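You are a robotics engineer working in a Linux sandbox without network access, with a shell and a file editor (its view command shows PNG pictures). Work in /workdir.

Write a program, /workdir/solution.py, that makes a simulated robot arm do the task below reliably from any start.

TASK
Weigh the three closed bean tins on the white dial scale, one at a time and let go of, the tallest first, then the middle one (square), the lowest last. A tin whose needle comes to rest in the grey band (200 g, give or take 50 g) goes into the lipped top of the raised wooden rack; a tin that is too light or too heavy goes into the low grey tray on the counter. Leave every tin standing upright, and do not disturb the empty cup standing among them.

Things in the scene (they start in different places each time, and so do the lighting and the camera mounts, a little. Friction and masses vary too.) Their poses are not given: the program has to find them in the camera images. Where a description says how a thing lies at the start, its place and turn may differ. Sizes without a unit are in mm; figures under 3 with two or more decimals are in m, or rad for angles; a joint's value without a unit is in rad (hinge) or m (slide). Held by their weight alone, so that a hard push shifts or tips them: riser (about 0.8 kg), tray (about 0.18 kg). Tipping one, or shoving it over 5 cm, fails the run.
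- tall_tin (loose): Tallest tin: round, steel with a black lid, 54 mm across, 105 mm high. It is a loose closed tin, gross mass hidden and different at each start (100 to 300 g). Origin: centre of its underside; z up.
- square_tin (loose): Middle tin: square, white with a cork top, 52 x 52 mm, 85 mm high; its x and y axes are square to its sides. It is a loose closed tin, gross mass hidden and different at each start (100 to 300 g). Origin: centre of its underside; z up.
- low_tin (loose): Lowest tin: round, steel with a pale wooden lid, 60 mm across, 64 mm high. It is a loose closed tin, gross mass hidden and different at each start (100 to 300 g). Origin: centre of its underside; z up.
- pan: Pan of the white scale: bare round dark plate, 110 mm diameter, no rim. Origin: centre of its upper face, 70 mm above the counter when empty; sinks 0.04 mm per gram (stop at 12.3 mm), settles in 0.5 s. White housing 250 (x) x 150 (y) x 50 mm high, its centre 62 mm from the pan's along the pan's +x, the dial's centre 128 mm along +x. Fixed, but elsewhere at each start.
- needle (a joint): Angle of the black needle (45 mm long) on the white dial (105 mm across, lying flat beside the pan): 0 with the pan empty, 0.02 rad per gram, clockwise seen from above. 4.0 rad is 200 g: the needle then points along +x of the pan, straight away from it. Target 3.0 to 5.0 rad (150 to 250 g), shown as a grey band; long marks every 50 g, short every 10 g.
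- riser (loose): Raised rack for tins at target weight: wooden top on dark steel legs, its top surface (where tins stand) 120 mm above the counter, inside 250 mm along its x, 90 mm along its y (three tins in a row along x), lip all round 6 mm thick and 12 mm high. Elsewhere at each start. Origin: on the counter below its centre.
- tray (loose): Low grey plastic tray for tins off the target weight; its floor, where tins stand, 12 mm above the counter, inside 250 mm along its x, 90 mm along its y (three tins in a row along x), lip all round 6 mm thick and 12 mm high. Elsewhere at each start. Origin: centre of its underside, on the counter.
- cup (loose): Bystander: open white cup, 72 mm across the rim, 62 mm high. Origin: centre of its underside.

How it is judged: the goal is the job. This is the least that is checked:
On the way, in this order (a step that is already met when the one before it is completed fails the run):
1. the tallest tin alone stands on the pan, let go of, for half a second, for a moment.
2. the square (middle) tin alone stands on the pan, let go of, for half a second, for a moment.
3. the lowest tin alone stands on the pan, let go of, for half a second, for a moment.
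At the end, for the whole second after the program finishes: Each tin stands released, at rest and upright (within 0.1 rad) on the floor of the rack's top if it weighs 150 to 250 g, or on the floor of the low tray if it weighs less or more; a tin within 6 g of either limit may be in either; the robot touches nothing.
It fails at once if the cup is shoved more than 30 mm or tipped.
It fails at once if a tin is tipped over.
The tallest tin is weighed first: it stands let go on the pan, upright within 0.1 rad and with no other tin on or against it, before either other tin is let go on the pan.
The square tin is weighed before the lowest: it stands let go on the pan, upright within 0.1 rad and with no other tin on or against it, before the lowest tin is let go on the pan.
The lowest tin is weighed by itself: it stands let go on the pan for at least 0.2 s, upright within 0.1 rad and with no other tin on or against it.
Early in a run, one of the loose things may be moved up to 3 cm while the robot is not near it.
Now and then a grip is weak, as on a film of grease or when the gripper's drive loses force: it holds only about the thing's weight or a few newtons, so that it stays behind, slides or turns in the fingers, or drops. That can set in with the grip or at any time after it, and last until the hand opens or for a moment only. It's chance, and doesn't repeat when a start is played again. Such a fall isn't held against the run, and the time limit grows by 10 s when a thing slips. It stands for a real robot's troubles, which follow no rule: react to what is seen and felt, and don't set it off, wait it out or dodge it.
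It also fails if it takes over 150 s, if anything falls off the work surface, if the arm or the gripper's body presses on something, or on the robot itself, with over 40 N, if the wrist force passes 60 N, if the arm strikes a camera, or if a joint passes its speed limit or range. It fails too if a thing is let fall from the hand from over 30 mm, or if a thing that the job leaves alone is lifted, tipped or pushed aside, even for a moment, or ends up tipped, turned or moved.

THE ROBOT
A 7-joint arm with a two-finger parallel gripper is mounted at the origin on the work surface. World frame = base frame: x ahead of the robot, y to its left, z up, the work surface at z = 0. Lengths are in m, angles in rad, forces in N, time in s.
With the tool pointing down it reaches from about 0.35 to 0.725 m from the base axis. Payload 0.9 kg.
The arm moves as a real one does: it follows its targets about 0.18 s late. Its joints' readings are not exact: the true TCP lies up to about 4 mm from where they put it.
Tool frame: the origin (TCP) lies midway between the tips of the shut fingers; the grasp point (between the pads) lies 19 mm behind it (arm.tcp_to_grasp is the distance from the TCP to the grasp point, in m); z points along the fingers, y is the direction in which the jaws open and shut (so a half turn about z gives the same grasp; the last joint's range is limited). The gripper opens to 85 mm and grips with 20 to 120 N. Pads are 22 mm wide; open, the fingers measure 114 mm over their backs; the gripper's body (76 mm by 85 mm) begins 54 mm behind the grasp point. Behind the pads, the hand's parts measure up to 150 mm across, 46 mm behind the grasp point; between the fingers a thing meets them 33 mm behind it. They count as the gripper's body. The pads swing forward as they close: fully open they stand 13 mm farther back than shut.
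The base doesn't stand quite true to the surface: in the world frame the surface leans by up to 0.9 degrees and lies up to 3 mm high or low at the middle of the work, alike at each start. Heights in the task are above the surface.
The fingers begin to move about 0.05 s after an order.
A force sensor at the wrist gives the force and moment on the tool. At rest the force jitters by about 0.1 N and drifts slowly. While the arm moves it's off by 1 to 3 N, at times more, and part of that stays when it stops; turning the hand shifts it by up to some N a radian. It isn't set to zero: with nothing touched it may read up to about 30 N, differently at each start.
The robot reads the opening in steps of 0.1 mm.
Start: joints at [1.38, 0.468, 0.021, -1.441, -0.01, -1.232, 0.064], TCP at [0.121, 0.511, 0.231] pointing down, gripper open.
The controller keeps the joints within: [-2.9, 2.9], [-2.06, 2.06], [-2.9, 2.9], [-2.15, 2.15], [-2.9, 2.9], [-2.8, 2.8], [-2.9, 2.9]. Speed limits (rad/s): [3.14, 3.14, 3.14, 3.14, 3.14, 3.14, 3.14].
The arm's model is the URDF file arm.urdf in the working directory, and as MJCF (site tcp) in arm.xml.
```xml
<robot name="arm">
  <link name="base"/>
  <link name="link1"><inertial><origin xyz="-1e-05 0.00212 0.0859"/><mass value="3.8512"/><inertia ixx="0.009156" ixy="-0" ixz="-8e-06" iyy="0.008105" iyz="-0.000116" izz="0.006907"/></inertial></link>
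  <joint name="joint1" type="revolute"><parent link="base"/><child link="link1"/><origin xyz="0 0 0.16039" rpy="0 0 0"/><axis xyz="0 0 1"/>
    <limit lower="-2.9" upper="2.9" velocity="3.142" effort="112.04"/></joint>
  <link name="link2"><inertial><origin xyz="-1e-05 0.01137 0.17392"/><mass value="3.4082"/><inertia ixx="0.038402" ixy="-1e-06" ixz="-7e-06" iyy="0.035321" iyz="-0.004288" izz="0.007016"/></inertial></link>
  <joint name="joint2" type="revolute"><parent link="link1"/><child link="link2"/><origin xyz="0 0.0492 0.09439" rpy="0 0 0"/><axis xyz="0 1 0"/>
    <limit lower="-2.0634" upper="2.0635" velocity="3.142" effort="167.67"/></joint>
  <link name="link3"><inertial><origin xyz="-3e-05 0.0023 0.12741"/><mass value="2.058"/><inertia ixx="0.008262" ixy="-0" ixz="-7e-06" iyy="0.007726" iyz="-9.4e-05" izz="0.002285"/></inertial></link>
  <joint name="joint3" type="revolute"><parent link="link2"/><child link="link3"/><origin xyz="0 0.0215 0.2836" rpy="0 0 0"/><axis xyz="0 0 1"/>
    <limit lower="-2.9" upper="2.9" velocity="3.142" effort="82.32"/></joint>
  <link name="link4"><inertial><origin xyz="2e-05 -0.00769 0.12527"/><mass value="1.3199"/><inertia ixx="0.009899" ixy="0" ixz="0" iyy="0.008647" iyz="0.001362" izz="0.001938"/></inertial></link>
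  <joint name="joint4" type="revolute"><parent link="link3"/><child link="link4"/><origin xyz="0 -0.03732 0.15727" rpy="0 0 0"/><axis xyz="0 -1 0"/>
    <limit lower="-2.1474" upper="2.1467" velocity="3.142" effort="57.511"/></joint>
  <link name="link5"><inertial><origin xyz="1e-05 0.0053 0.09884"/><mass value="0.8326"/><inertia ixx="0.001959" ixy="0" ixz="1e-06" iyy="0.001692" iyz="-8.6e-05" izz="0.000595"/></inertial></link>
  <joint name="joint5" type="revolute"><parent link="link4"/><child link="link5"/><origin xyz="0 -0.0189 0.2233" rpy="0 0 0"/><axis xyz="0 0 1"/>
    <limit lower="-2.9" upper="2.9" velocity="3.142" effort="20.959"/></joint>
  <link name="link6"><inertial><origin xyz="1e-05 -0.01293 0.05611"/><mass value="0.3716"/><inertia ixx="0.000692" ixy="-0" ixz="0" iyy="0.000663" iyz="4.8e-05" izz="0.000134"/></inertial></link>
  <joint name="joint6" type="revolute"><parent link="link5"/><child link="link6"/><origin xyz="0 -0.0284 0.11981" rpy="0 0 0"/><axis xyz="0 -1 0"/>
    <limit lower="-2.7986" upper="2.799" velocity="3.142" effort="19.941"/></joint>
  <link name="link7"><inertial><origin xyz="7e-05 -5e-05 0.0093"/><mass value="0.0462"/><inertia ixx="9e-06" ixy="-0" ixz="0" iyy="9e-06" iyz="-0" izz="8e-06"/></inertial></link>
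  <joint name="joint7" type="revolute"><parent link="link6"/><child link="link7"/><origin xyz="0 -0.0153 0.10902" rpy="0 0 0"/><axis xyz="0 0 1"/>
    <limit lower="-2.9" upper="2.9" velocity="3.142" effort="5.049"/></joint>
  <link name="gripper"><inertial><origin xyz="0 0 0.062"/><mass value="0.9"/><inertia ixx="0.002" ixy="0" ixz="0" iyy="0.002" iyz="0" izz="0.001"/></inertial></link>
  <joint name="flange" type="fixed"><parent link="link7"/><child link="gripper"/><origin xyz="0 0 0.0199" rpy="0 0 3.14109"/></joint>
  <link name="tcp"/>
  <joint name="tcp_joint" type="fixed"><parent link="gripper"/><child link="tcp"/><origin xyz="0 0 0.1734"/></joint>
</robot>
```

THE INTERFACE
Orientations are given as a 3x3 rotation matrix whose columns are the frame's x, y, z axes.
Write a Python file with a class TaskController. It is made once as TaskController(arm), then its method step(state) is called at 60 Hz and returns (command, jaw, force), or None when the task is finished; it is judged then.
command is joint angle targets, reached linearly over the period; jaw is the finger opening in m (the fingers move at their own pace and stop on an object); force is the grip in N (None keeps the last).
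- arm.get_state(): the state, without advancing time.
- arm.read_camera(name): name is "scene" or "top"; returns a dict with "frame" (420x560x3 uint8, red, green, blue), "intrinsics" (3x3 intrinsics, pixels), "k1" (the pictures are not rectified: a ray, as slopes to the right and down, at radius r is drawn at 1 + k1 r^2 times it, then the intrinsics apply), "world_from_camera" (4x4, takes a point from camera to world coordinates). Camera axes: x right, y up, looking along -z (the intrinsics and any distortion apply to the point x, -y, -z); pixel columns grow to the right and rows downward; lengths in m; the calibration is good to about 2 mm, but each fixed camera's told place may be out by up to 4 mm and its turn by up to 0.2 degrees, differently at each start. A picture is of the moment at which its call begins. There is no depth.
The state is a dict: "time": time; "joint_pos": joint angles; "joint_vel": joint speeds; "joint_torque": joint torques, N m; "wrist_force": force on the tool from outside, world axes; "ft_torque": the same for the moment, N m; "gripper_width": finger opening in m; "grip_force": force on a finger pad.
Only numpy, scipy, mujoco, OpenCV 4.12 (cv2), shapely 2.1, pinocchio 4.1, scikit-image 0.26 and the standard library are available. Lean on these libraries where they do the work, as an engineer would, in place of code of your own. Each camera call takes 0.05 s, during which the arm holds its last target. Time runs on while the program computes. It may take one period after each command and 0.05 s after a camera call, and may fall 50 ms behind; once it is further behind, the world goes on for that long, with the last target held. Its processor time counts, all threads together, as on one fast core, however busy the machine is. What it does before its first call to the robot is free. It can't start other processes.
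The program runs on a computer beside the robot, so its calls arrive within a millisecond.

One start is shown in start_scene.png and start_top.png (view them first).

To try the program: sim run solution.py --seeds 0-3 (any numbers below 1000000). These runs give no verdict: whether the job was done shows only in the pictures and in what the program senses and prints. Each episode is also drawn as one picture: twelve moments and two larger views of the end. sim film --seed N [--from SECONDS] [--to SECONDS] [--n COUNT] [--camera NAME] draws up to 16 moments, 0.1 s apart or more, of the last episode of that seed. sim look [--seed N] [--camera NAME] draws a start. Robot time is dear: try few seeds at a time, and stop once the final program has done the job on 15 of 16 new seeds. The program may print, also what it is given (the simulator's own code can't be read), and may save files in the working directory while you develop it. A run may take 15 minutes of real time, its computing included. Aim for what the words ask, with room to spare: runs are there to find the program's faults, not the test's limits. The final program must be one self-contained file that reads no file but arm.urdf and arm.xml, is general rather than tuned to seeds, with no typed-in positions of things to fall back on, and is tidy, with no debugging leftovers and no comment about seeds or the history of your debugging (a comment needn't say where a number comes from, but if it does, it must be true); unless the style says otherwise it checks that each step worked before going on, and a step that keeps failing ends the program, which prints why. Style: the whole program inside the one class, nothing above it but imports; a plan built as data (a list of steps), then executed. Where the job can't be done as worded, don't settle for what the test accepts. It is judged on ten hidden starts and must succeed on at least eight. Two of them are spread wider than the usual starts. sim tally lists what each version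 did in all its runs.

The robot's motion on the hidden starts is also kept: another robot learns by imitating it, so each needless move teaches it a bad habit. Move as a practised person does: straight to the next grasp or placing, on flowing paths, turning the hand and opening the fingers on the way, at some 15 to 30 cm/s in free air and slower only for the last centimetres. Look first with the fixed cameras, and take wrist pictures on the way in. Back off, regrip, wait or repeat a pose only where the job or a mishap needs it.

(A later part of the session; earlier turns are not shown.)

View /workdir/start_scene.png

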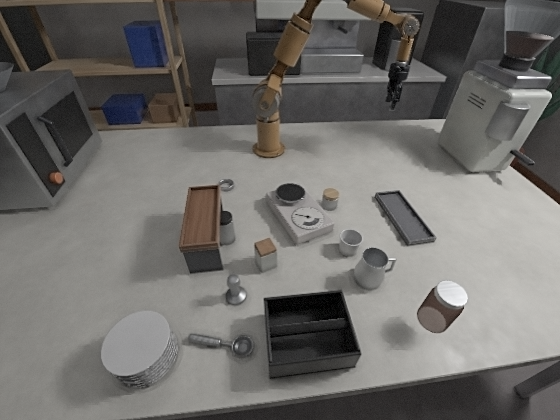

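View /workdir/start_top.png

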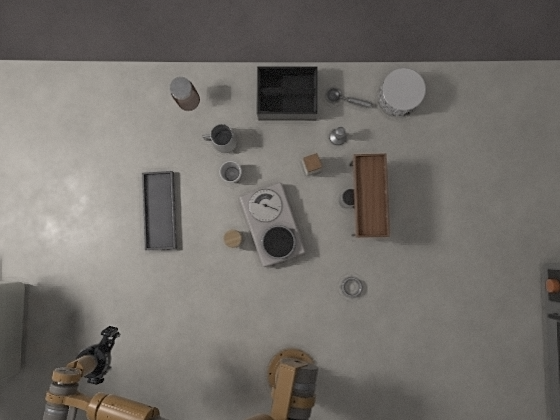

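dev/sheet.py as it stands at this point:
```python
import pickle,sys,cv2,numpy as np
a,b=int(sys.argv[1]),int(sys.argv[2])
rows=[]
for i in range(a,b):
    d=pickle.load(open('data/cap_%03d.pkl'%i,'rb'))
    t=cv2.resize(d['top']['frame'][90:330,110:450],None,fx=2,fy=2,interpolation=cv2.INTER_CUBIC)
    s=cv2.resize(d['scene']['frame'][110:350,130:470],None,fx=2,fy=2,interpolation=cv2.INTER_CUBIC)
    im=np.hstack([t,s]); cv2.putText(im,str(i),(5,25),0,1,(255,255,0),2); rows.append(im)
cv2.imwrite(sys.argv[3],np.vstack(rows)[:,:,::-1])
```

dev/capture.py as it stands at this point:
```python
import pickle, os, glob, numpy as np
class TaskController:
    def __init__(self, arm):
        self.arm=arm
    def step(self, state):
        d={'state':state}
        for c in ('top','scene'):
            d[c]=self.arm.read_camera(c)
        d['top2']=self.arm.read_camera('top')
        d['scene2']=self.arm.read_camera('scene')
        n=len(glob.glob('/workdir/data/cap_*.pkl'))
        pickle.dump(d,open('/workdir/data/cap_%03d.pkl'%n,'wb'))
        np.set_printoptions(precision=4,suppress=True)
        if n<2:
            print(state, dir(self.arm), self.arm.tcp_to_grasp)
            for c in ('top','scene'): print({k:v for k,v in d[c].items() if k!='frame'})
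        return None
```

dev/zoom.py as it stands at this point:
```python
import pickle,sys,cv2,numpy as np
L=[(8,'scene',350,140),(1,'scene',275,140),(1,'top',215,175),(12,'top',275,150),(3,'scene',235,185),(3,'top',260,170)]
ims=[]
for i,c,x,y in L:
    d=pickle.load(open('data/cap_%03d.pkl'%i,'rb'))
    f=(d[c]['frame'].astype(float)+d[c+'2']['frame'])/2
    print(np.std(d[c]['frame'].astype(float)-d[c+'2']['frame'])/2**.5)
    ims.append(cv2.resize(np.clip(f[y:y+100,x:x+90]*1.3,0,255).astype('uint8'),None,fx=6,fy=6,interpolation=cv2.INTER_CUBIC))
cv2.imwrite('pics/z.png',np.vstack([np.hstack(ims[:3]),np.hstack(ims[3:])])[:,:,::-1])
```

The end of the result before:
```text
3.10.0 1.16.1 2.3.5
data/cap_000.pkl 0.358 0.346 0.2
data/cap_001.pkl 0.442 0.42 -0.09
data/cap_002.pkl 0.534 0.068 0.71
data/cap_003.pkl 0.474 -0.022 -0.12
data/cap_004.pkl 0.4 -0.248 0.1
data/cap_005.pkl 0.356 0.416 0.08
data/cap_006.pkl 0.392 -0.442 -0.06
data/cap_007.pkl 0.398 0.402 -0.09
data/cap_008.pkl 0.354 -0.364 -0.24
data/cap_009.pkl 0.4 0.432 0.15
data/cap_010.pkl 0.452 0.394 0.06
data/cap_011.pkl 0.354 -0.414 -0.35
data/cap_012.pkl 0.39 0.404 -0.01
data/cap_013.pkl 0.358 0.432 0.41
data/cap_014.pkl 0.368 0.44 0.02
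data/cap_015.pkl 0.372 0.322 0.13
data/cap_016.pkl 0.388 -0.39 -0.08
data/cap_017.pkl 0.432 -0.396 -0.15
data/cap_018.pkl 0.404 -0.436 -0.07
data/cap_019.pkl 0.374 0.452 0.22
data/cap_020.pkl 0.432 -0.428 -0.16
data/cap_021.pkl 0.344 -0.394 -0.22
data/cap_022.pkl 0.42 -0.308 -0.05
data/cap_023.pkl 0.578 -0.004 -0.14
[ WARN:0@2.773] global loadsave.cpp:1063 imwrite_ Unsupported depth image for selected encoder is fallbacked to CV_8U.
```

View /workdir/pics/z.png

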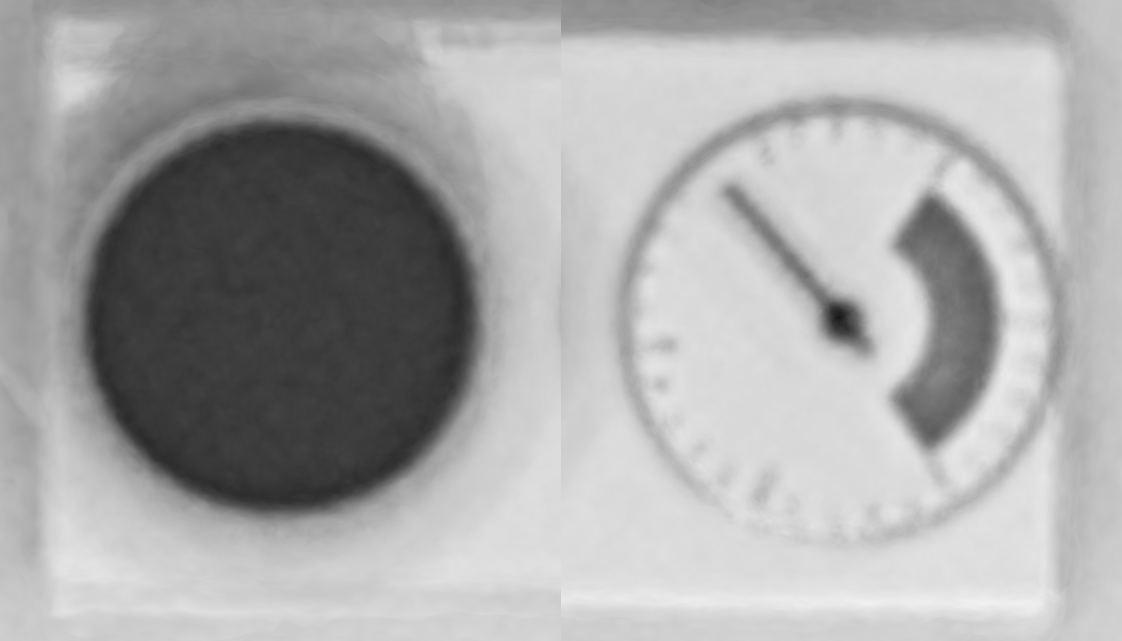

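```bash
cd /workdir; cat > dev/p_head.py <<'E'
from types import SimpleNamespace

import cv2
import mujoco
import numpy as np
from scipy.ndimage import gaussian_filter1d
from scipy.optimize import least_squares
from scipy.spatial.transform import Rotation
from skimage.feature import peak_local_max


class TaskController:
    """Weighs three tins on a dial scale and sorts them into a rack or a tray.

    Heights are measured from the counter. A thing's pose is (x, y, yaw). A solid is an upright
    prism (x, y, yaw, half length, half width, rounding, bottom, top). A hand pose is
    (x, y, z, yaw, lean): the grasp point, a turn about the vertical, and a lean about the jaw axis.
    """

    class Mishap(Exception):
        """A step did not have its intended result."""

    TINS = ("tall", "square", "low")
    COUNTER = (0.0, 0.0, 0.0)  # the counter's height in the base frame: a x + b y + c
    WORK_AREA = (0.15, 0.95, -0.66, 0.66)

E
cat > dev/p_things.py <<'E'
    # ------------------------------------------------------------------ the things

    @staticmethod
    def arc(radius, top, side, sign, count, centre=0.0, spread=np.pi):
        """Edge points (x, y, top height, height where facing a camera, normal) on a circle."""
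        a = (np.arange(count) + 0.5) / count * 2 * spread - spread
        c, s = np.cos(a), np.sin(a)
        return np.c_[centre + radius * c, radius * s, [top] * count, [side] * count, sign * c, sign * s]

    @staticmethod
    def oblong(half_x, half_y, top, side, sign, count_x, count_y):
        """Edge points, as for arc, on a rectangle."""
        along_x = np.linspace(0.005 - half_x, half_x - 0.005, count_x)
        along_y = np.linspace(0.005 - half_y, half_y - 0.005, count_y)
        return np.array([(x, s * half_y, top, side, 0, s * sign) for s in (-1, 1) for x in along_x]
                        + [(s * half_x, y, top, side, s * sign, 0) for s in (-1, 1) for y in along_y])

    def describe_things(self):
        """Outlines, whose normals point to the brighter or warmer side, and solids of all things."""
        def thing(name, channel, edges, solids, period=0.0, **more):
            return name, SimpleNamespace(name=name, channel=channel, edges=np.vstack(edges), period=period,
                                         solids=np.array(solids, float), pose=None, base=0.0, **more)

        def lipped(bottom, floor):
            return [(0, 0, 0, 0.131, 0.051, 0, bottom, floor)] + [
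                lip for s in (-1, 1) for lip in ((0, s * 0.048, 0, 0.131, 0.003, 0, floor, floor + 0.012),
                                                 (s * 0.128, 0, 0, 0.003, 0.051, 0, floor, floor + 0.012))]

        arc, oblong = self.arc, self.oblong
        legs = [(s * 0.122, 0, 0, 0.006, 0.048, 0, 0, 0.11) for s in (-1, 1)]
        return dict([
            thing("rack", "warmth", [oblong(0.131, 0.051, 0.132, 0.108, -1, 16, 10)],
                  lipped(0.108, 0.12) + legs, np.pi, floor=0.12),
            thing("scale", "light", [arc(0.049, 0.07, 0.07, 1, 28), arc(0.0395, 0.053, 0.053, 1, 12, 0.128, 0.9),
                                     arc(0.0225, 0.053, 0.053, -1, 8, 0.128, 0.9),
                                     arc(0.0515, 0.053, 0.053, -1, 16, 0.128)],
                  [(0.062, 0, 0, 0.125, 0.075, 0, 0, 0.055), (0, 0, 0, 0, 0, 0.055, 0.05, 0.07)],
                  2 * np.pi, floor=0.07),
            thing("tray", "light", [oblong(0.131, 0.051, 0.024, 0.0, 1, 16, 10)],
                  lipped(0, 0.012), np.pi, floor=0.012),
            thing("low", "warmth", [arc(0.030, 0.064, 0.056, -1, 32)],
                  [(0, 0, 0, 0, 0, 0.030, 0, 0.064)], height=0.064, width=0.060),
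            thing("square", "warmth", [oblong(0.025, 0.025, 0.085, 0.077, -1, 8, 8)],
                  [(0, 0, 0, 0.026, 0.026, 0, 0, 0.085)], np.pi / 2, height=0.085, width=0.052),
            thing("tall", "light", [arc(0.027, 0.105, 0.097, 1, 32)],
                  [(0, 0, 0, 0, 0, 0.027, 0, 0.105)], height=0.105, width=0.054),
            thing("cup", "light", [arc(0.0365, 0.062, 0.062, -1, 24), arc(0.0305, 0.062, 0.062, 1, 24)],
                  [(0, 0, 0, 0, 0, 0.036, 0, 0.062)]),
        ])

    @staticmethod
    def turned(xy, angle):
        c, s = np.cos(angle), np.sin(angle)
        return np.stack([c * xy[..., 0] - s * xy[..., 1], s * xy[..., 0] + c * xy[..., 1]], -1)

    @staticmethod
    def wrapped(angle, period):
        return (angle + period / 2) % period - period / 2

    def solids(self, without=()):
        """The solids of all things found so far, where they now stand."""
        rows = [self.clutter]
        for thing in self.things.values():
            if thing.pose is not None and thing.name not in without:
                placed = thing.solids.copy()
                placed[:, :2] = self.turned(placed[:, :2], thing.pose[2]) + thing.pose[:2]
                placed[:, 2] = thing.pose[2]
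                placed[:, 6:] += thing.base
                rows.append(placed)
        return np.vstack(rows)

    def corners(self, solid):
        x, y, yaw, half_x, half_y, rounding, bottom, top = solid
        ring = self.RING if rounding else self.RING[1::4]
        flat = self.turned(np.sign(ring.round(6)) * (half_x, half_y) + ring * rounding, yaw) + (x, y)
        return np.vstack([np.c_[flat, [z] * len(flat)] for z in (bottom, top)])

    def counter_height(self, points):
        return points[..., :2] @ self.COUNTER[:2] + self.COUNTER[2]

E
cat > dev/p_vision.py <<'E'
    # ------------------------------------------------------------------ seeing

    def look(self, name):
        """Takes a picture and prepares its brightness and wood-colour gradients."""
        shot = self.arm.read_camera(name)
        red, green, blue = cv2.split(shot["frame"].astype(np.float32))
        grey = (red + green + blue) / 3
        level = cv2.blur(grey, (7, 7)) + 8
        tint = np.median(red[::8, ::8] / (blue[::8, ::8] + 1))
        slopes = {}
        for channel, image in (("light", grey), ("warmth", red - tint * blue)):
            image = cv2.GaussianBlur(image, (3, 3), 0.6)
            slopes[channel] = cv2.merge([cv2.Sobel(image, -1, 1 - k, k, scale=1 / 8) / level for k in (0, 1)])
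        view = SimpleNamespace(name=name, grey=grey, slopes=slopes, told=shot["world_from_camera"],
                               lens=shot["intrinsics"], k1=shot["k1"], robot=self.robot_corners())
        self.mount(view, self.mount_errors[name])
        return view

    @staticmethod
    def mount(view, error):
        view.place = view.told[:3, 3] + error[:3]
        view.axes = cv2.Rodrigues(error[3:])[0] @ view.told[:3, :3] * (1, -1, -1)

    def project(self, view, points):
        rays = points - view.place
        rays[..., 2] += self.counter_height(points)
        rays = rays @ view.axes
        slope = rays[..., :2] / rays[..., 2:]
        slope *= 1 + view.k1 * (slope[..., :1] ** 2 + slope[..., 1:] ** 2)
        return slope * (view.lens[0, 0], view.lens[1, 1]) + view.lens[:2, 2]

    @staticmethod
    def sample(image, pixels):
        return cv2.remap(image, pixels.astype(np.float32), None, cv2.INTER_LINEAR)

    def in_sight(self, view, height, without=()):
        """Mask of the pixels at which nothing known stands in front of a point at this height."""
        mask = np.ones(view.grey.shape, np.float32)
        for shape in view.robot + [self.corners(s) for s in self.solids(without) if s[7] > height + 0.004]:
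            if shape[:, 2].max() > height:
                pixels = self.project(view, np.maximum(shape, (-9, -9, height)))
                hull = cv2.convexHull(np.round(pixels).astype(np.int32))
                cv2.fillConvexPoly(mask, hull, 0)
        return cv2.erode(mask, np.ones((5, 5), np.uint8))

    def outline(self, thing, pose, view):
        """Points of a thing's outline as this camera sees it, and their normals."""
        flat = self.turned(thing.edges[:, :2], pose[2])
        normals = self.turned(thing.edges[:, 4:], pose[2])
        outward = normals * np.sign(np.sum(normals * flat, 1, keepdims=True))
        facing = np.sum(outward * (view.place[:2] - flat - pose[:2]), 1) > 0
        return np.c_[flat + pose[:2], np.where(facing, thing.edges[:, 3], thing.edges[:, 2]) + thing.base], normals

    def drawn(self, thing, pose, view):
        """The outline's pixels, its normals in the picture, and pixels per metre along x and y."""
        points, normals = self.outline(thing, pose, view)
        pixels, ahead, aside = self.project(view, points + np.array([[[0, 0, 0]], [[1e-3, 0, 0]], [[0, 1e-3, 0]]]))
        scale = np.stack([ahead - pixels, aside - pixels]) * 1e3
        tangents = normals[:, :1] * scale[1] - normals[:, 1:] * scale[0]
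        across = tangents[:, ::-1] * (-1, 1)
        return pixels, across / np.linalg.norm(across, axis=1, keepdims=True), scale

    def search(self, thing, views, masks, guess, reach, turn):
        """Best pose on a grid about a guess, its score (0 to 1), and the share of the outline in sight."""
        steps = np.arange(-round(reach / 0.003), round(reach / 0.003) + 1) * 0.003
        shifts = np.stack(np.meshgrid(steps, steps), -1).reshape(-1, 2).astype(np.float32)
        pitch = 0.005 / np.abs(thing.edges[:, 0]).max()
        count = round(min(turn, thing.period / 2) / pitch)
        best = (guess, -np.inf, 0.0)
        for yaw in guess[2] + np.arange(-count, count + 1) * pitch:
            votes = seen = 0
            for view, mask in zip(views, masks):
                pixels, across, scale = self.drawn(thing, np.r_[guess[:2], yaw], view)
                spots = (shifts @ scale.reshape(2, -1).astype(np.float32)).reshape(len(shifts), -1, 2)
                spots += pixels.astype(np.float32)
                slope, visible = self.sample(view.slopes[thing.channel], spots), self.sample(mask, spots)
                across = across.astype(np.float32)
                rise = slope[..., 0] * across[:, 0] + slope[..., 1] * across[:, 1]
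                votes = votes + np.mean(visible * rise / (np.hypot(slope[..., 0], slope[..., 1]) + 0.05), 1)
                seen = seen + visible.mean(1)
            scores = votes / (seen + 0.15)
            k = scores.argmax()
            if scores[k] > best[1]:
                best = (np.r_[guess[:2] + shifts[k], yaw], scores[k], seen[k])
        return best

    def edge_matches(self, thing, pose, view, mask):
        """Where, across the outline, the picture's edges lie, and how far each is to be trusted."""
        pixels, across, _ = self.drawn(thing, pose, view)
        offsets = np.linspace(-1.75, 1.75, 15)
        slope = self.sample(view.slopes[thing.channel], pixels[:, None] + offsets[:, None] * across[:, None])
        rise = np.einsum("nkc,nc->nk", slope, across)
        peak = np.maximum(rise.max(1), 0)
        weight = np.maximum(rise - 0.6 * peak[:, None], 0) + 1e-9
        found = pixels + across * (weight @ offsets / weight.sum(1))[:, None]
        return thing, view, found, across * (self.sample(mask, pixels[None])[0] * peak / (peak + 0.05))[:, None]

    def misfit(self, match, pose):
        thing, view, found, across = match
        return np.sum((self.project(view, self.outline(thing, pose, view)[0]) - found) * across, 1)

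    def refine(self, thing, views, masks, pose):
        matches = [self.edge_matches(thing, pose, view, mask) for view, mask in zip(views, masks)]
        unit = np.array([1e-3, 1e-3, 1e-2 * bool(thing.period)])
        fit = least_squares(lambda d: np.concatenate([self.misfit(m, pose + d * unit) for m in matches] + [0.05 * d]),
                            np.zeros(3), loss="soft_l1", f_scale=0.3, diff_step=1e-3, max_nfev=4)
        return pose + fit.x * unit

    def plan_view(self, view, height, cell):
        """Pixels of a grid laid over the work area at a height, and the grid's points."""
        x0, x1, y0, y1 = self.WORK_AREA
        grid = np.stack(np.meshgrid(np.arange(x0, x1, cell), np.arange(y0, y1, cell), [height]), -1)[:, :, 0]
        return self.project(view, grid), grid

    def proposals(self, thing, view, mask, count):
        """The poses anywhere in the work area at which the outline best fits the overhead picture."""
        cell = 0.004
        pixels, grid = self.plan_view(view, thing.edges[0, 2] + thing.base, cell)
        slope = self.sample(view.slopes[thing.channel], pixels)
        slope *= (self.sample(mask, pixels) / (np.linalg.norm(slope, axis=2) + 0.05))[..., None]
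        slope = cv2.GaussianBlur(slope @ np.float32(view.axes[:2, :2].T), (3, 3), 0.6)
        size = np.abs(thing.edges[:, 0]).max()
        pad = int(1.2 * size / cell) + 4
        padded = np.pad(slope.transpose(2, 0, 1), ((0, 0), (pad, pad), (pad, pad)))
        rows, cols = grid.shape[:2]
        yaws = np.arange(0, thing.period + 1e-6, 0.008 / size)
        scores = np.zeros((len(yaws), rows, cols), np.float32)
        for score, yaw in zip(scores, yaws):
            spots = np.round(self.turned(thing.edges[::2, :2], yaw) / cell).astype(int) + pad
            for (i, j), normal in zip(spots, self.turned(thing.edges[::2, 4:], yaw)):
                for k in (0, 1):
                    cv2.scaleAdd(padded[k, j:j + rows, i:i + cols], normal[k], score, score)
        peaks = peak_local_max(scores.max(0), min_distance=5, num_peaks=count)
        return [np.r_[grid[j, i, :2], yaws[scores[:, j, i].argmax()]] for j, i in peaks]

    def masks(self, thing, views):
        return [self.in_sight(view, thing.edges[0, 2] + thing.base, [thing.name]) for view in views]

    def candidates(self, thing, views):
        """(score, name, pose in each view) for the likely places of a thing."""
        masks = self.masks(thing, views)
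        found = []
        for guess in self.proposals(thing, views[0], masks[0], 5):
            above, score, seen = self.search(thing, views[:1], masks[:1], guess, 0.006, 0.1)
            aslant, second, also_seen = self.search(thing, views[1:], masks[1:], above, 0.015, 0.0)
            weights = (seen + 0.15, also_seen + 0.15)
            found.append((np.average([score, second], weights=weights), thing.name, [above, aslant]))
        return found

    def find_things(self, views):
        """Finds everything without any guess; returns each thing's pose in each view."""
        sightings = {}
        for group in (("rack",), ("scale",), ("tray",), self.TINS, ("cup",)):
            found = [c for name in group for c in self.candidates(self.things[name], views)]
            for score, name, poses in sorted(found, key=lambda c: -c[0]):
                self.dbg.append((name, round(float(score), 2), poses[0].round(3)))
                taken = np.c_[[poses[0][:2]], 0.04]
                if name not in sightings and score > 0.2 and self.distance(taken, self.solids()).min() > 0.012:
                    sightings[name] = poses
                    self.things[name].pose = poses[0]
            missing = [name for name in group if name not in sightings]
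            if missing:
                raise self.Mishap(f"cannot see: {', '.join(missing)}")
        return sightings

    def align_cameras(self, views, sightings):
        """Fits the small errors of both camera mounts and all poses together."""
        things = [self.things[name] for name in sightings]
        matches = []
        for k, thing in enumerate(things):
            for view, mask, pose in zip(views, self.masks(thing, views), sightings[thing.name]):
                pose = self.refine(thing, [view], [mask], pose)
                matches.append((k, self.edge_matches(thing, pose, view, mask)))
        spread = np.array([0.002] * 3 + [0.0015] * 3)
        starts = np.array([thing.pose for thing in things])
        units = np.array([(0.02, 0.02, 0.2 * bool(thing.period)) for thing in things])

        def residuals(x):
            for view, error in zip(views, x[:12].reshape(2, 6) * spread):
                self.mount_errors[view.name] = error
                self.mount(view, error)
            for thing, pose in zip(things, starts + x[12:].reshape(-1, 3) * units):
                thing.pose = pose
            return np.concatenate([self.misfit(match, things[k].pose) for k, match in matches] + [x])

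        residuals(least_squares(residuals, np.zeros(12 + starts.size), max_nfev=3).x)
        self.matches = matches

    def distance(self, points, solids):
        """Signed distance from every point to every solid."""
        local = np.abs(self.turned(points[..., None, :2] - solids[:, :2], -solids[:, 2])) - solids[:, 3:5]
        flat = np.hypot(*np.moveaxis(np.maximum(local, 0), -1, 0)) + np.minimum(local.max(-1), 0) - solids[:, 5]
        upright = np.maximum(solids[:, 6] - points[..., 2:], points[..., 2:] - solids[:, 7])
        return np.hypot(np.maximum(flat, 0), np.maximum(upright, 0)) + np.minimum(np.maximum(flat, upright), 0)

E
cat > dev/p_tmp.py <<'E'
    RING = np.array([(np.cos(a), np.sin(a)) for a in np.arange(16) * np.pi / 8])
    def __init__(self, arm):
        cv2.setNumThreads(1)
        self.arm = arm; self.dbg=[]
        self.things = self.describe_things()
        self.clutter = np.zeros((0, 8))
        self.mount_errors = {"top": np.zeros(6), "scene": np.zeros(6)}
    def robot_corners(self): return []
E
cat dev/p_head.py dev/p_things.py dev/p_vision.py dev/p_tmp.py > dev/vis.py
cat > dev/tv.py <<'E'
import sys,pickle,glob,time,numpy as np,cv2
sys.path.insert(0,'dev')
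from vis import TaskController as TC
np.set_printoptions(precision=3,suppress=True,linewidth=200)
class Arm:
    tcp_to_grasp=.0187
    def __init__(s,d): s.d=d
    def read_camera(s,n): return s.d[n]
    def get_state(s): return s.d['state']
def load(i):
    d=pickle.load(open('data/cap_%03d.pkl'%i,'rb')); c=TC(Arm(d)); c.state=d['state']; return d,c
def overlay(c,d,views):
    out=[]
    for v,(x0,y0) in zip(views,((100,80),(110,110))):
        im=cv2.resize(d[v.name]['frame'],None,fx=2,fy=2,interpolation=cv2.INTER_CUBIC)
        for k,t in enumerate(c.things.values()):
            if t.pose is None: continue
            for p in c.drawn(t,t.pose,v)[0]: cv2.circle(im,tuple(np.round(p*2+.5).astype(int)),1,[(0,255,0),(255,0,0),(0,255,255),(255,255,0),(0,0,255),(255,0,255),(0,255,0)][k],-1)
        for s in c.clutter:
            cv2.polylines(im,[cv2.convexHull(np.round(c.project(v,c.corners(s))*2).astype('int32'))],True,(255,128,0),1)
        out.append(im[2*y0:2*y0+500,2*x0:2*x0+740])
    return np.hstack(out)
if __name__=='__main__':
  for i in range(len(glob.glob('data/cap_*'))):
    d,c=load(i); t=time.process_time()
    views=[c.look('top'),c.look('scene')]; t1=time.process_time()
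    try: s=c.find_things(views)
    except c.Mishap as e: print(i,e,c.dbg); continue
    t2=time.process_time(); c.align_cameras(views,s); t3=time.process_time()
    txt=''
    for n in s:
        L=[x for x in c.dbg if x[0]==n]
        me=max(x[1] for x in L if np.linalg.norm(x[2][:2]-s[n][0][:2])<.002); ot=max([x[1] for x in L if np.linalg.norm(x[2][:2]-s[n][0][:2])>.02]+[0])
        txt+=' %s %.2f/%.2f'%(n,me,ot)
    print(i,'%.2f %.2f %.2f'%(t1-t,t2-t1,t3-t2),txt)
    cv2.imwrite('pics/ov_%03d.png'%i,overlay(c,d,views)[...,::-1])
E
OMP_NUM_THREADS=1 python dev/tv.py
```

```text
Traceback (most recent call last):
  File "/workdir/dev/tv.py", line 27, in <module>
    try: s=c.find_things(views)
           ~~~~~~~~~~~~~^^^^^^^
  File "/workdir/dev/vis.py", line 264, in find_things
    if name not in sightings and score > 0.2 and self.distance(taken, self.solids()).min() > 0.012:
                                                 ~~~~~~~~~~~~~~~~~~~~~~~~~~~~~~~~~~~~~~~^^
ValueError: zero-size array to reduction operation minimum which has no identity
```

```bash
cd /workdir; sed -i 's/self.distance(taken, self.solids()).min() > 0.012/np.all(self.distance(taken, self.solids()) > 0.012)/' dev/p_vision.py; cat dev/p_head.py dev/p_things.py dev/p_vision.py dev/p_tmp.py > dev/vis.py; OMP_NUM_THREADS=1 python dev/tv.py
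```

```text
0 0.02 0.37 0.16  rack 0.48/0.17 scale 0.64/0.30 tray 0.61/0.49 tall 0.73/0.53 low 0.48/0.46 square 0.47/0.35 cup 0.31/0.19
1 0.01 0.35 0.14  rack 0.44/0.17 scale 0.62/0.39 tray 0.54/0.48 tall 0.49/0.40 low 0.48/0.30 square 0.40/0.43 cup 0.37/0.22
2 0.01 0.35 0.14  rack 0.47/0.17 scale 0.60/0.27 tray 0.57/0.42 tall 0.74/0.54 low 0.48/0.41 square 0.47/0.41 cup 0.34/0.20
3 0.01 0.32 0.15  rack 0.42/0.17 scale 0.64/0.37 tray 0.60/0.29 tall 0.67/0.52 low 0.48/0.39 square 0.42/0.42 cup 0.38/0.21
4 0.01 0.34 0.14  rack 0.45/0.15 scale 0.63/0.23 tray 0.62/0.44 tall 0.72/0.56 square 0.49/0.35 low 0.44/0.48 cup 0.33/0.20
5 0.01 0.33 0.15  rack 0.44/0.15 scale 0.65/0.27 tray 0.55/0.44 tall 0.69/0.61 low 0.47/0.42 square 0.45/0.37 cup 0.41/0.19
6 0.01 0.33 0.16  rack 0.44/0.16 scale 0.60/0.30 tray 0.56/0.27 tall 0.72/0.54 low 0.44/0.35 square 0.38/0.35 cup 0.42/0.19
7 0.01 0.38 0.21  rack 0.45/0.17 scale 0.64/0.36 tray 0.50/0.48 tall 0.68/0.54 square 0.48/0.40 low 0.45/0.43 cup 0.38/0.18
8 0.01 0.34 0.14  rack 0.39/0.14 scale 0.60/0.32 tray 0.56/0.36 tall 0.70/0.56 low 0.43/0.40 square 0.42/0.30 cup 0.30/0.16
9 0.01 0.34 0.14  rack 0.41/0.14 scale 0.60/0.26 tray 0.59/0.34 tall 0.68/0.57 low 0.48/0.38 square 0.43/0.40 cup 0.23/0.23
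10 0.01 0.33 0.18  rack 0.42/0.17 scale 0.58/0.36 tray 0.52/0.33 tall 0.62/0.52 square 0.47/0.38 low 0.46/0.46 cup 0.36/0.18
11 0.01 0.39 0.18  rack 0.48/0.19 scale 0.65/0.27 tray 0.56/0.34 tall 0.74/0.52 low 0.50/0.42 square 0.44/0.39 cup 0.36/0.20
12 0.01 0.49 0.23  rack 0.47/0.16 scale 0.62/0.28 tray 0.57/0.42 tall 0.65/0.46 square 0.45/0.30 low 0.43/0.45 cup 0.42/0.15
13 0.01 0.43 0.23  rack 0.43/0.15 scale 0.57/0.27 tray 0.58/0.48 tall 0.73/0.48 low 0.44/0.39 square 0.43/0.37 cup 0.35/0.25
14 0.01 0.35 0.19  rack 0.42/0.15 scale 0.60/0.32 tray 0.54/0.41 tall 0.72/0.53 square 0.45/0.32 low 0.44/0.42 cup 0.26/0.15
15 0.01 0.36 0.14  rack 0.51/0.18 scale 0.61/0.30 tray 0.53/0.45 tall 0.72/0.49 low 0.48/0.43 square 0.44/0.31 cup 0.39/0.27
16 0.01 0.33 0.14  rack 0.44/0.15 scale 0.64/0.23 tray 0.55/0.40 tall 0.72/0.33 square 0.45/0.30 low 0.43/0.43 cup 0.25/0.20
17 0.01 0.31 0.14  rack 0.40/0.18 scale 0.64/0.25 tray 0.59/0.35 tall 0.73/0.54 square 0.47/0.32 low 0.45/0.46 cup 0.30/0.16
18 0.01 0.31 0.15  rack 0.43/0.15 scale 0.60/0.19 tray 0.50/0.33 tall 0.71/0.50 square 0.45/0.25 low 0.41/0.40 cup 0.52/0.18
19 0.01 0.33 0.15  rack 0.47/0.17 scale 0.60/0.25 tray 0.60/0.49 tall 0.72/0.52 low 0.45/0.36 square 0.43/0.38 cup 0.44/0.15
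20 0.01 0.33 0.15  rack 0.43/0.15 scale 0.63/0.29 tray 0.63/0.36 tall 0.74/0.54 square 0.45/0.32 low 0.42/0.42 cup 0.26/0.22
21 0.01 0.31 0.14  rack 0.45/0.16 scale 0.67/0.24 tray 0.63/0.36 tall 0.72/0.48 square 0.46/0.38 low 0.43/0.40 cup 0.35/0.23
22 0.01 0.30 0.14  rack 0.41/0.14 scale 0.63/0.35 tray 0.61/0.33 tall 0.69/0.54 low 0.41/0.35 square 0.40/0.34 cup 0.36/0.23
23 0.01 0.31 0.17  rack 0.43/0.15 scale 0.62/0.22 tray 0.50/0.33 tall 0.68/0.58 low 0.47/0.40 square 0.44/0.39 cup 0.45/0.20
```

```bash
cd /workdir; cat > dev/stack.py <<'E'
import sys,cv2,numpy as np
cv2.imwrite('pics/z.png',np.vstack([cv2.imread('pics/ov_%03d.png'%int(i)) for i in sys.argv[1:]]))
E
python dev/stack.py 1 9 12
cat > dev/cal.py <<'E'
from tv import *
from scipy.optimize import least_squares
for it in range(3):
    H=np.zeros((3,3)); g=np.zeros(3); res={}; errs=[]; per=[]; hue=[]
    for i in range(len(glob.glob('data/cap_*'))):
        d,c=load(i); views=[c.look('top'),c.look('scene')]; s=c.find_things(views); c.align_cameras(views,s)
        things=[c.things[n] for n in s]; P0=np.array([t.pose for t in things]); e0=np.r_[c.mount_errors['top'],c.mount_errors['scene']]
        sp=np.tile([.002]*3+[.0015]*3,2); C0=np.array(TC.COUNTER); errs.append(e0)
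        def f(x):
            c.COUNTER=C0+x[:3]*.01; e=e0+x[3:15]*sp
            c.mount(views[0],e[:6]); c.mount(views[1],e[6:])
            P=P0+x[15:].reshape(-1,3)*[[.02,.02,.2*bool(t.period)] for t in things]
            return np.concatenate([c.misfit(m,P[k]) for k,m in c.matches]+[e/sp,x[15:]*.01])
        n=15+P0.size; r=f(np.zeros(n)); J=np.stack([(f(np.eye(n)[k]*1e-3)-r)/1e-3 for k in range(n)],1); f(np.zeros(n))
        A=J[:,:3]; B=J[:,3:]; Ap=A-B@np.linalg.lstsq(B,A,rcond=None)[0]
        H+=Ap.T@Ap; g+=Ap.T@r; per.append(-np.linalg.solve(Ap.T@Ap,Ap.T@r)*.01+C0)
        for k,m in c.matches:
            t=things[k]; w=np.linalg.norm(m[3],axis=1); pts,nn=c.outline(t,t.pose,m[1]); rr=-c.misfit(m,t.pose)
            fac=(pts[:,2]!=t.edges[:,2]); grp=np.cumsum(np.r_[0,np.abs(np.diff(t.edges[:,2]))>0])
            if t.name=='scale': grp=np.repeat([0,1,2,3],[28,12,8,16])
            if t.name=='cup': grp=np.repeat([0,1],24)
            for G in set(grp):
              for F in (0,1):
                sel=(fac==F)&(grp==G)
                if sel.any(): res.setdefault((t.name,m[1].name,int(G),F),[]).append((np.sum(rr[sel]*w[sel])/(np.sum(w[sel]**2)+1e-9),w[sel].mean()))
        h=[]
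        for n_ in ('low','square'):
            t=c.things[n_]; p=c.project(views[0],np.r_[t.pose[:2],t.height]).round().astype(int); fr=d['top']['frame'].astype(float)
            v=np.median(fr[p[1]-4:p[1]+5,p[0]-4:p[0]+5].reshape(-1,3),0)/np.median(fr[100:330].reshape(-1,3),0); h+=[(v[1]-v[2])/(v[0]-v[2]),v[0]]
        hue.append(h)
    TC.COUNTER=tuple(C0-np.linalg.solve(H,g)*.01); print('plane',np.array(TC.COUNTER)*1e3,'sd',np.sqrt(np.diag(np.linalg.inv(H)))*10,'mid',np.dot(TC.COUNTER,[.5,0,1])*1e3)
per=np.array(per); print('per-start sd',per.std(0)*1e3,(per@[.5,0,1]).std()*1e3)
print(np.mean(errs,0)*1e3,np.std(errs,0)*1e3)
for k in sorted(res): a=np.array(res[k]); print(k,'px along normal %.2f sd %.2f w %.2f'%(np.median(a[:,0]),a[:,0].std(),a[:,1].mean()))
print(np.array(hue))
E
cd /workdir; OMP_NUM_THREADS=1 PYTHONPATH=dev python dev/cal.py
```

View /workdir/pics/z.png

```text
Traceback (most recent call last):
  File "/workdir/dev/cal.py", line 1, in <module>
    from tv import *
  File "/workdir/dev/tv.py", line 1, in <module>
    import sys,pickle,glob,time,numpy as np,cv2
ModuleNotFoundError: No module named 'cv2'
```

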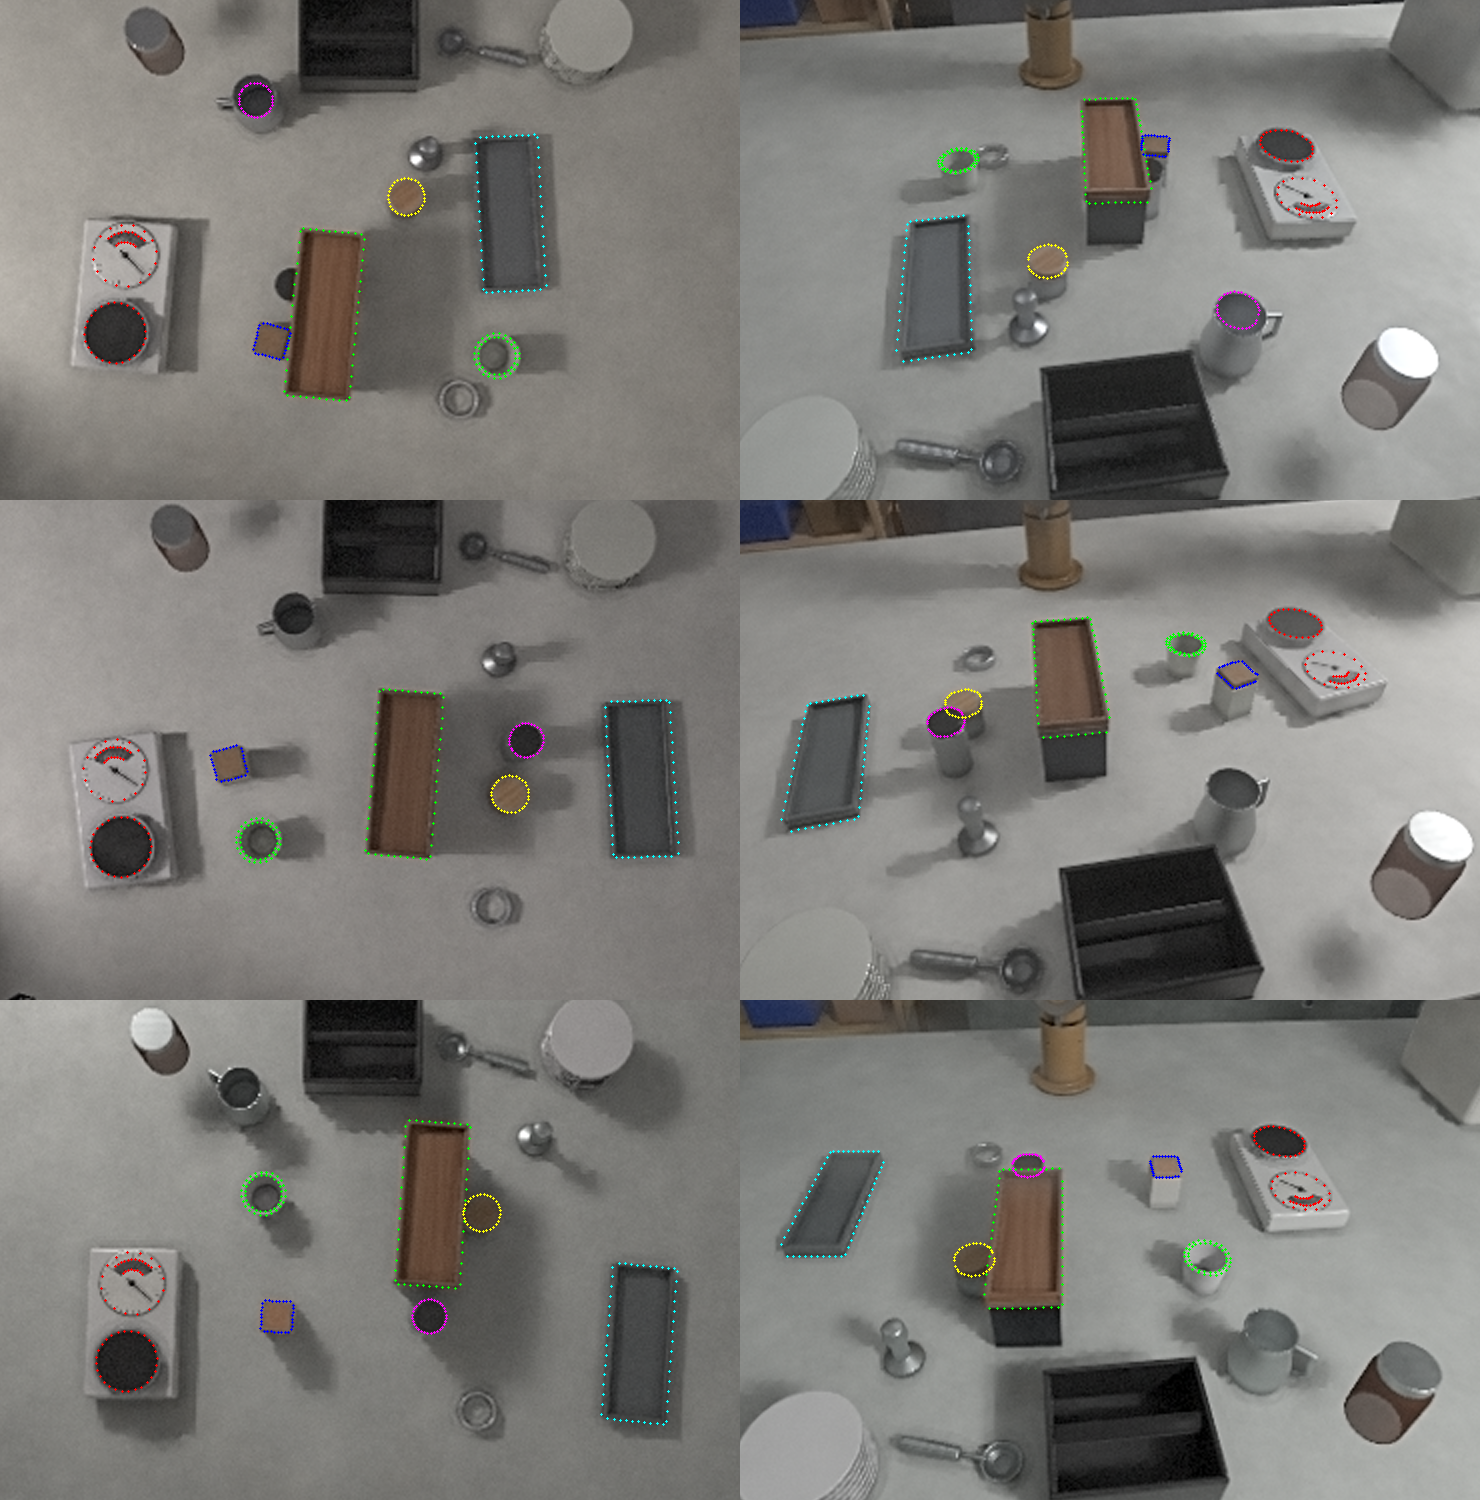

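```bash
cd /workdir; python - <<'E'
s=open('dev/p_vision.py').read()
s=s.replace("self.proposals(thing, views[0], masks[0], 5)","self.proposals(thing, views[0], masks[0], 10)")
open('dev/p_vision.py','w').write(s)
E
cat dev/p_head.py dev/p_things.py dev/p_vision.py dev/p_tmp.py > dev/vis.py
cat > dev/t2.py <<'E'
from tv import *
import copy
for i in range(24):
    d,c=load(i); views=[c.look('top'),c.look('scene')]; s=c.find_things(views)
    t=c.things['tall']; t.pose=None; out=[]
    big=copy.deepcopy(t); big.edges[:,:2]*=1.2
    m=c.masks(t,views)
    for sc,n,p in sorted(c.candidates(t,views),key=lambda a:-a[0])[:3]:
        a=c.search(t,views[:1],m[:1],p[0],0,0); b=c.search(big,views[:1],m[:1],p[0],0.006,0); a2=c.search(t,views[1:],m[1:],p[1],0,0); b2=c.search(big,views[1:],m[1:],p[1],0.006,0)
        out.append('r%.2f %.2f top %.2f/%.2f sc %.2f/%.2f d%4.1f'%(np.hypot(*p[0][:2]),sc,a[1],b[1],a2[1],b2[1],np.linalg.norm(p[0]-p[1])*1e3))
    print(i,' | '.join(out))
E
OMP_NUM_THREADS=1 python dev/t2.py; sed -i "s/s=c.find_things(views); c.align/s=c.find_things(views); (s.pop('tall') if i==1 else 0); c.align/" dev/cal.py;  OMP_NUM_THREADS=1 python dev/cal.py
```

```text
0 r0.56 0.73 top 0.72/0.49 sc 0.74/0.52 d15.0 | r0.82 0.53 top 0.51/0.76 sc 0.55/0.63 d12.0 | r0.44 0.53 top 0.64/0.34 sc 0.42/0.37 d16.2
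1 r0.53 0.60 top 0.65/0.61 sc 0.54/0.53 d 6.0 | r0.84 0.49 top 0.62/0.69 sc 0.37/0.62 d 9.0 | r0.88 0.40 top 0.47/0.46 sc 0.33/0.37 d12.7
2 r0.57 0.74 top 0.73/0.52 sc 0.75/0.53 d 6.0 | r0.80 0.54 top 0.63/0.74 sc 0.46/0.65 d 3.0 | r0.67 0.43 top 0.65/0.61 sc 0.20/0.22 d15.3
3 r0.59 0.67 top 0.63/0.39 sc 0.72/0.55 d 3.0 | r0.84 0.52 top 0.57/0.72 sc 0.47/0.44 d10.8 | r0.88 0.41 top 0.43/0.52 sc 0.38/0.41 d16.2
4 r0.71 0.72 top 0.70/0.27 sc 0.75/0.48 d 4.2 | r0.79 0.56 top 0.60/0.76 sc 0.51/0.69 d 8.5 | r0.88 0.50 top 0.47/0.49 sc 0.54/0.53 d15.3
5 r0.48 0.69 top 0.66/0.30 sc 0.73/0.53 d 3.0 | r0.80 0.61 top 0.60/0.73 sc 0.62/0.70 d10.8 | r0.64 0.52 top 0.63/0.35 sc 0.41/0.26 d15.3
6 r0.60 0.72 top 0.70/0.44 sc 0.75/0.53 d10.8 | r0.83 0.54 top 0.55/0.66 sc 0.52/0.40 d10.8 | r0.62 0.36 top 0.64/0.30 sc 0.01/-0.00 d19.2
7 r0.71 0.68 top 0.72/0.41 sc 0.65/0.43 d 4.2 | r0.83 0.54 top 0.60/0.73 sc 0.48/0.66 d 6.0 | r0.88 0.48 top 0.50/0.46 sc 0.46/0.50 d15.3
8 r0.68 0.70 top 0.73/0.43 sc 0.67/0.46 d 6.0 | r0.82 0.56 top 0.62/0.72 sc 0.49/0.63 d13.4 | r0.88 0.39 top 0.46/0.45 sc 0.31/0.37 d15.0
9 r0.63 0.68 top 0.69/0.46 sc 0.67/0.43 d 4.2 | r0.79 0.57 top 0.65/0.72 sc 0.49/0.68 d10.8 | r0.88 0.41 top 0.48/0.39 sc 0.33/0.28 d15.3
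10 r0.60 0.62 top 0.57/0.34 sc 0.66/0.52 d 3.0 | r0.84 0.52 top 0.56/0.71 sc 0.49/0.67 d12.7 | r0.38 0.39 top 0.64/0.28 sc 0.01/0.02 d15.3
11 r0.44 0.74 top 0.73/0.46 sc 0.75/0.56 d12.0 | r0.78 0.52 top 0.61/0.74 sc 0.43/0.62 d10.8 | r0.87 0.42 top 0.44/0.47 sc 0.40/0.33 d17.5
12 r0.47 0.65 top 0.68/0.43 sc 0.60/0.55 d 9.0 | r0.87 0.46 top 0.56/0.75 sc 0.36/0.52 d 6.7 | r0.69 0.35 top 0.67/0.41 sc 0.03/0.06 d15.3
13 r0.65 0.73 top 0.71/0.36 sc 0.76/0.57 d 4.2 | r0.81 0.48 top 0.52/0.72 sc 0.44/0.61 d 4.2 | r0.89 0.43 top 0.37/0.40 sc 0.49/0.54 d19.2
14 r0.67 0.72 top 0.73/0.38 sc 0.71/0.42 d 3.0 | r0.84 0.53 top 0.64/0.74 sc 0.43/0.64 d12.7 | r0.89 0.39 top 0.41/0.26 sc 0.36/0.35 d 9.5
15 r0.62 0.72 top 0.73/0.46 sc 0.72/0.36 d12.7 | r0.81 0.49 top 0.54/0.72 sc 0.44/0.64 d12.7 | r0.91 0.48 top 0.45/0.33 sc 0.51/0.34 d15.0
16 r0.63 0.72 top 0.69/0.47 sc 0.75/0.54 d10.8 | r0.82 0.44 top 0.41/0.70 sc 0.46/0.65 d 9.5 | r0.89 0.43 top 0.38/0.40 sc 0.48/0.63 d19.2
17 r0.69 0.73 top 0.71/0.34 sc 0.74/0.44 d15.3 | r0.87 0.54 top 0.53/0.70 sc 0.55/0.62 d15.3 | r0.88 0.40 top 0.42/0.38 sc 0.39/0.32 d21.2
18 r0.60 0.71 top 0.72/0.47 sc 0.70/0.47 d 9.5 | r0.82 0.50 top 0.59/0.71 sc 0.42/0.64 d12.4 | r0.54 0.50 top 0.64/0.05 sc 0.35/0.28 d10.8
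19 r0.64 0.72 top 0.72/0.53 sc 0.72/0.47 d 0.0 | r0.79 0.52 top 0.56/0.71 sc 0.47/0.58 d 3.0 | r0.67 0.45 top 0.63/0.49 sc 0.27/0.21 d21.2
20 r0.44 0.74 top 0.73/0.41 sc 0.75/0.60 d 9.0 | r0.83 0.54 top 0.63/0.73 sc 0.46/0.64 d 9.5 | r0.88 0.44 top 0.44/0.41 sc 0.43/0.45 d19.2
21 r0.49 0.72 top 0.69/0.42 sc 0.74/0.58 d 6.7 | r0.82 0.48 top 0.48/0.68 sc 0.49/0.71 d 0.0 | r0.54 0.32 top 0.33/0.34 sc 0.30/0.32 d21.2
22 r0.61 0.69 top 0.69/0.41 sc 0.70/0.44 d 3.0 | r0.82 0.54 top 0.58/0.69 sc 0.50/0.61 d 8.5 | r0.58 0.45 top 0.64/0.45 sc 0.11/0.17 d21.2
23 r0.61 0.68 top 0.72/0.51 sc 0.64/0.41 d10.8 | r0.81 0.58 top 0.61/0.72 sc 0.54/0.65 d 9.5 | r0.87 0.38 top 0.46/0.39 sc 0.30/0.32 d19.2
plane [ 2.214  6.638 -5.702] sd [1.136 0.62  0.802] mid -4.595391076505578
plane [ 2.392  6.752 -6.492] sd [1.139 0.621 0.804] mid -5.295867736799503
plane [ 2.376  6.88  -6.626] sd [1.139 0.621 0.804] mid -5.438045226224438
per-start sd [4.517 4.569 2.727] 2.5900485370500768
[-0.59   0.193  0.097  0.287  0.525 -0.001  0.709 -0.234 -0.158 -0.105 -0.294  0.072] [0.956 0.834 0.828 0.823 0.903 0.568 1.127 0.982 1.349 1.056 0.712 0.672]
('cup', 'scene', 0, 0) px along normal -0.48 sd 0.23 w 0.38
('cup', 'scene', 1, 0) px along normal -0.40 sd 0.16 w 0.61
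('cup', 'top', 0, 0) px along normal -0.40 sd 0.16 w 0.42
('cup', 'top', 1, 0) px along normal -0.40 sd 0.19 w 0.76
('low', 'scene', 0, 0) px along normal 0.35 sd 0.15 w 0.49
('low', 'scene', 0, 1) px along normal 0.24 sd 0.15 w 0.50
('low', 'top', 0, 0) px along normal 0.39 sd 0.10 w 0.54
('low', 'top', 0, 1) px along normal 0.35 sd 0.15 w 0.55
('rack', 'scene', 0, 0) px along normal 0.17 sd 0.24 w 0.48
('rack', 'scene', 0, 1) px along normal 0.43 sd 0.22 w 0.55
('rack', 'top', 0, 0) px along normal 0.23 sd 0.14 w 0.53
('rack', 'top', 0, 1) px along normal 0.19 sd 0.16 w 0.56
('scale', 'scene', 0, 0) px along normal 0.44 sd 0.11 w 0.86
('scale', 'scene', 1, 0) px along normal -0.04 sd 0.12 w 0.81
('scale', 'scene', 2, 0) px along normal -0.03 sd 0.13 w 0.80
('scale', 'scene', 3, 0) px along normal 0.27 sd 0.26 w 0.50
('scale', 'top', 0, 0) px along normal 0.10 sd 0.16 w 0.86
('scale', 'top', 1, 0) px along normal 0.10 sd 0.12 w 0.84
('scale', 'top', 2, 0) px along normal -0.11 sd 0.10 w 0.81
('scale', 'top', 3, 0) px along normal 0.21 sd 0.12 w 0.57
('square', 'scene', 0, 0) px along normal 0.17 sd 0.18 w 0.49
('square', 'scene', 0, 1) px along normal 0.29 sd 0.18 w 0.50
('square', 'top', 0, 0) px along normal 0.17 sd 0.13 w 0.55
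('square', 'top', 0, 1) px along normal 0.12 sd 0.25 w 0.54
('tall', 'scene', 0, 0) px along normal -0.20 sd 0.12 w 0.86
('tall', 'scene', 0, 1) px along normal 0.04 sd 0.09 w 0.81
('tall', 'top', 0, 0) px along normal -0.46 sd 0.10 w 0.84
('tall', 'top', 0, 1) px along normal -0.36 sd 0.12 w 0.82
('tray', 'scene', 0, 0) px along normal -0.13 sd 0.26 w 0.76
('tray', 'scene', 0, 1) px along normal -0.05 sd 0.28 w 0.75
('tray', 'top', 0, 0) px along normal 0.14 sd 0.33 w 0.66
('tray', 'top', 0, 1) px along normal 0.03 sd 0.48 w 0.72
[[0.533 1.101 0.479 0.922]
 [0.416 0.969 0.419 0.898]
 [0.51  0.655 0.43  0.84 ]
 [0.518 0.935 0.508 0.74 ]
 [0.502 1.    0.467 0.866]
 [0.505 1.164 0.405 0.811]
 [0.49  1.035 0.498 0.832]
 [0.449 1.04  0.453 0.952]
 [0.466 1.05  0.473 0.908]
 [0.485 0.921 0.443 0.921]
 [0.491 1.126 0.488 0.891]
 [0.466 1.062 0.457 0.721]
 [0.469 0.628 0.38  1.058]
 [0.547 1.017 0.486 0.824]
 [0.547 0.851 0.478 0.942]
 [0.532 0.943 0.41  0.878]
 [0.514 0.882 0.424 0.874]
 [0.533 1.067 0.426 0.992]
 [0.586 0.811 0.439 0.738]
 [0.539 1.033 0.57  0.795]
 [0.471 0.899 0.394 0.849]
 [0.444 1.    0.425 0.818]
 [0.501 0.983 0.456 0.748]
 [0.587 1.049 0.531 0.885]]
```

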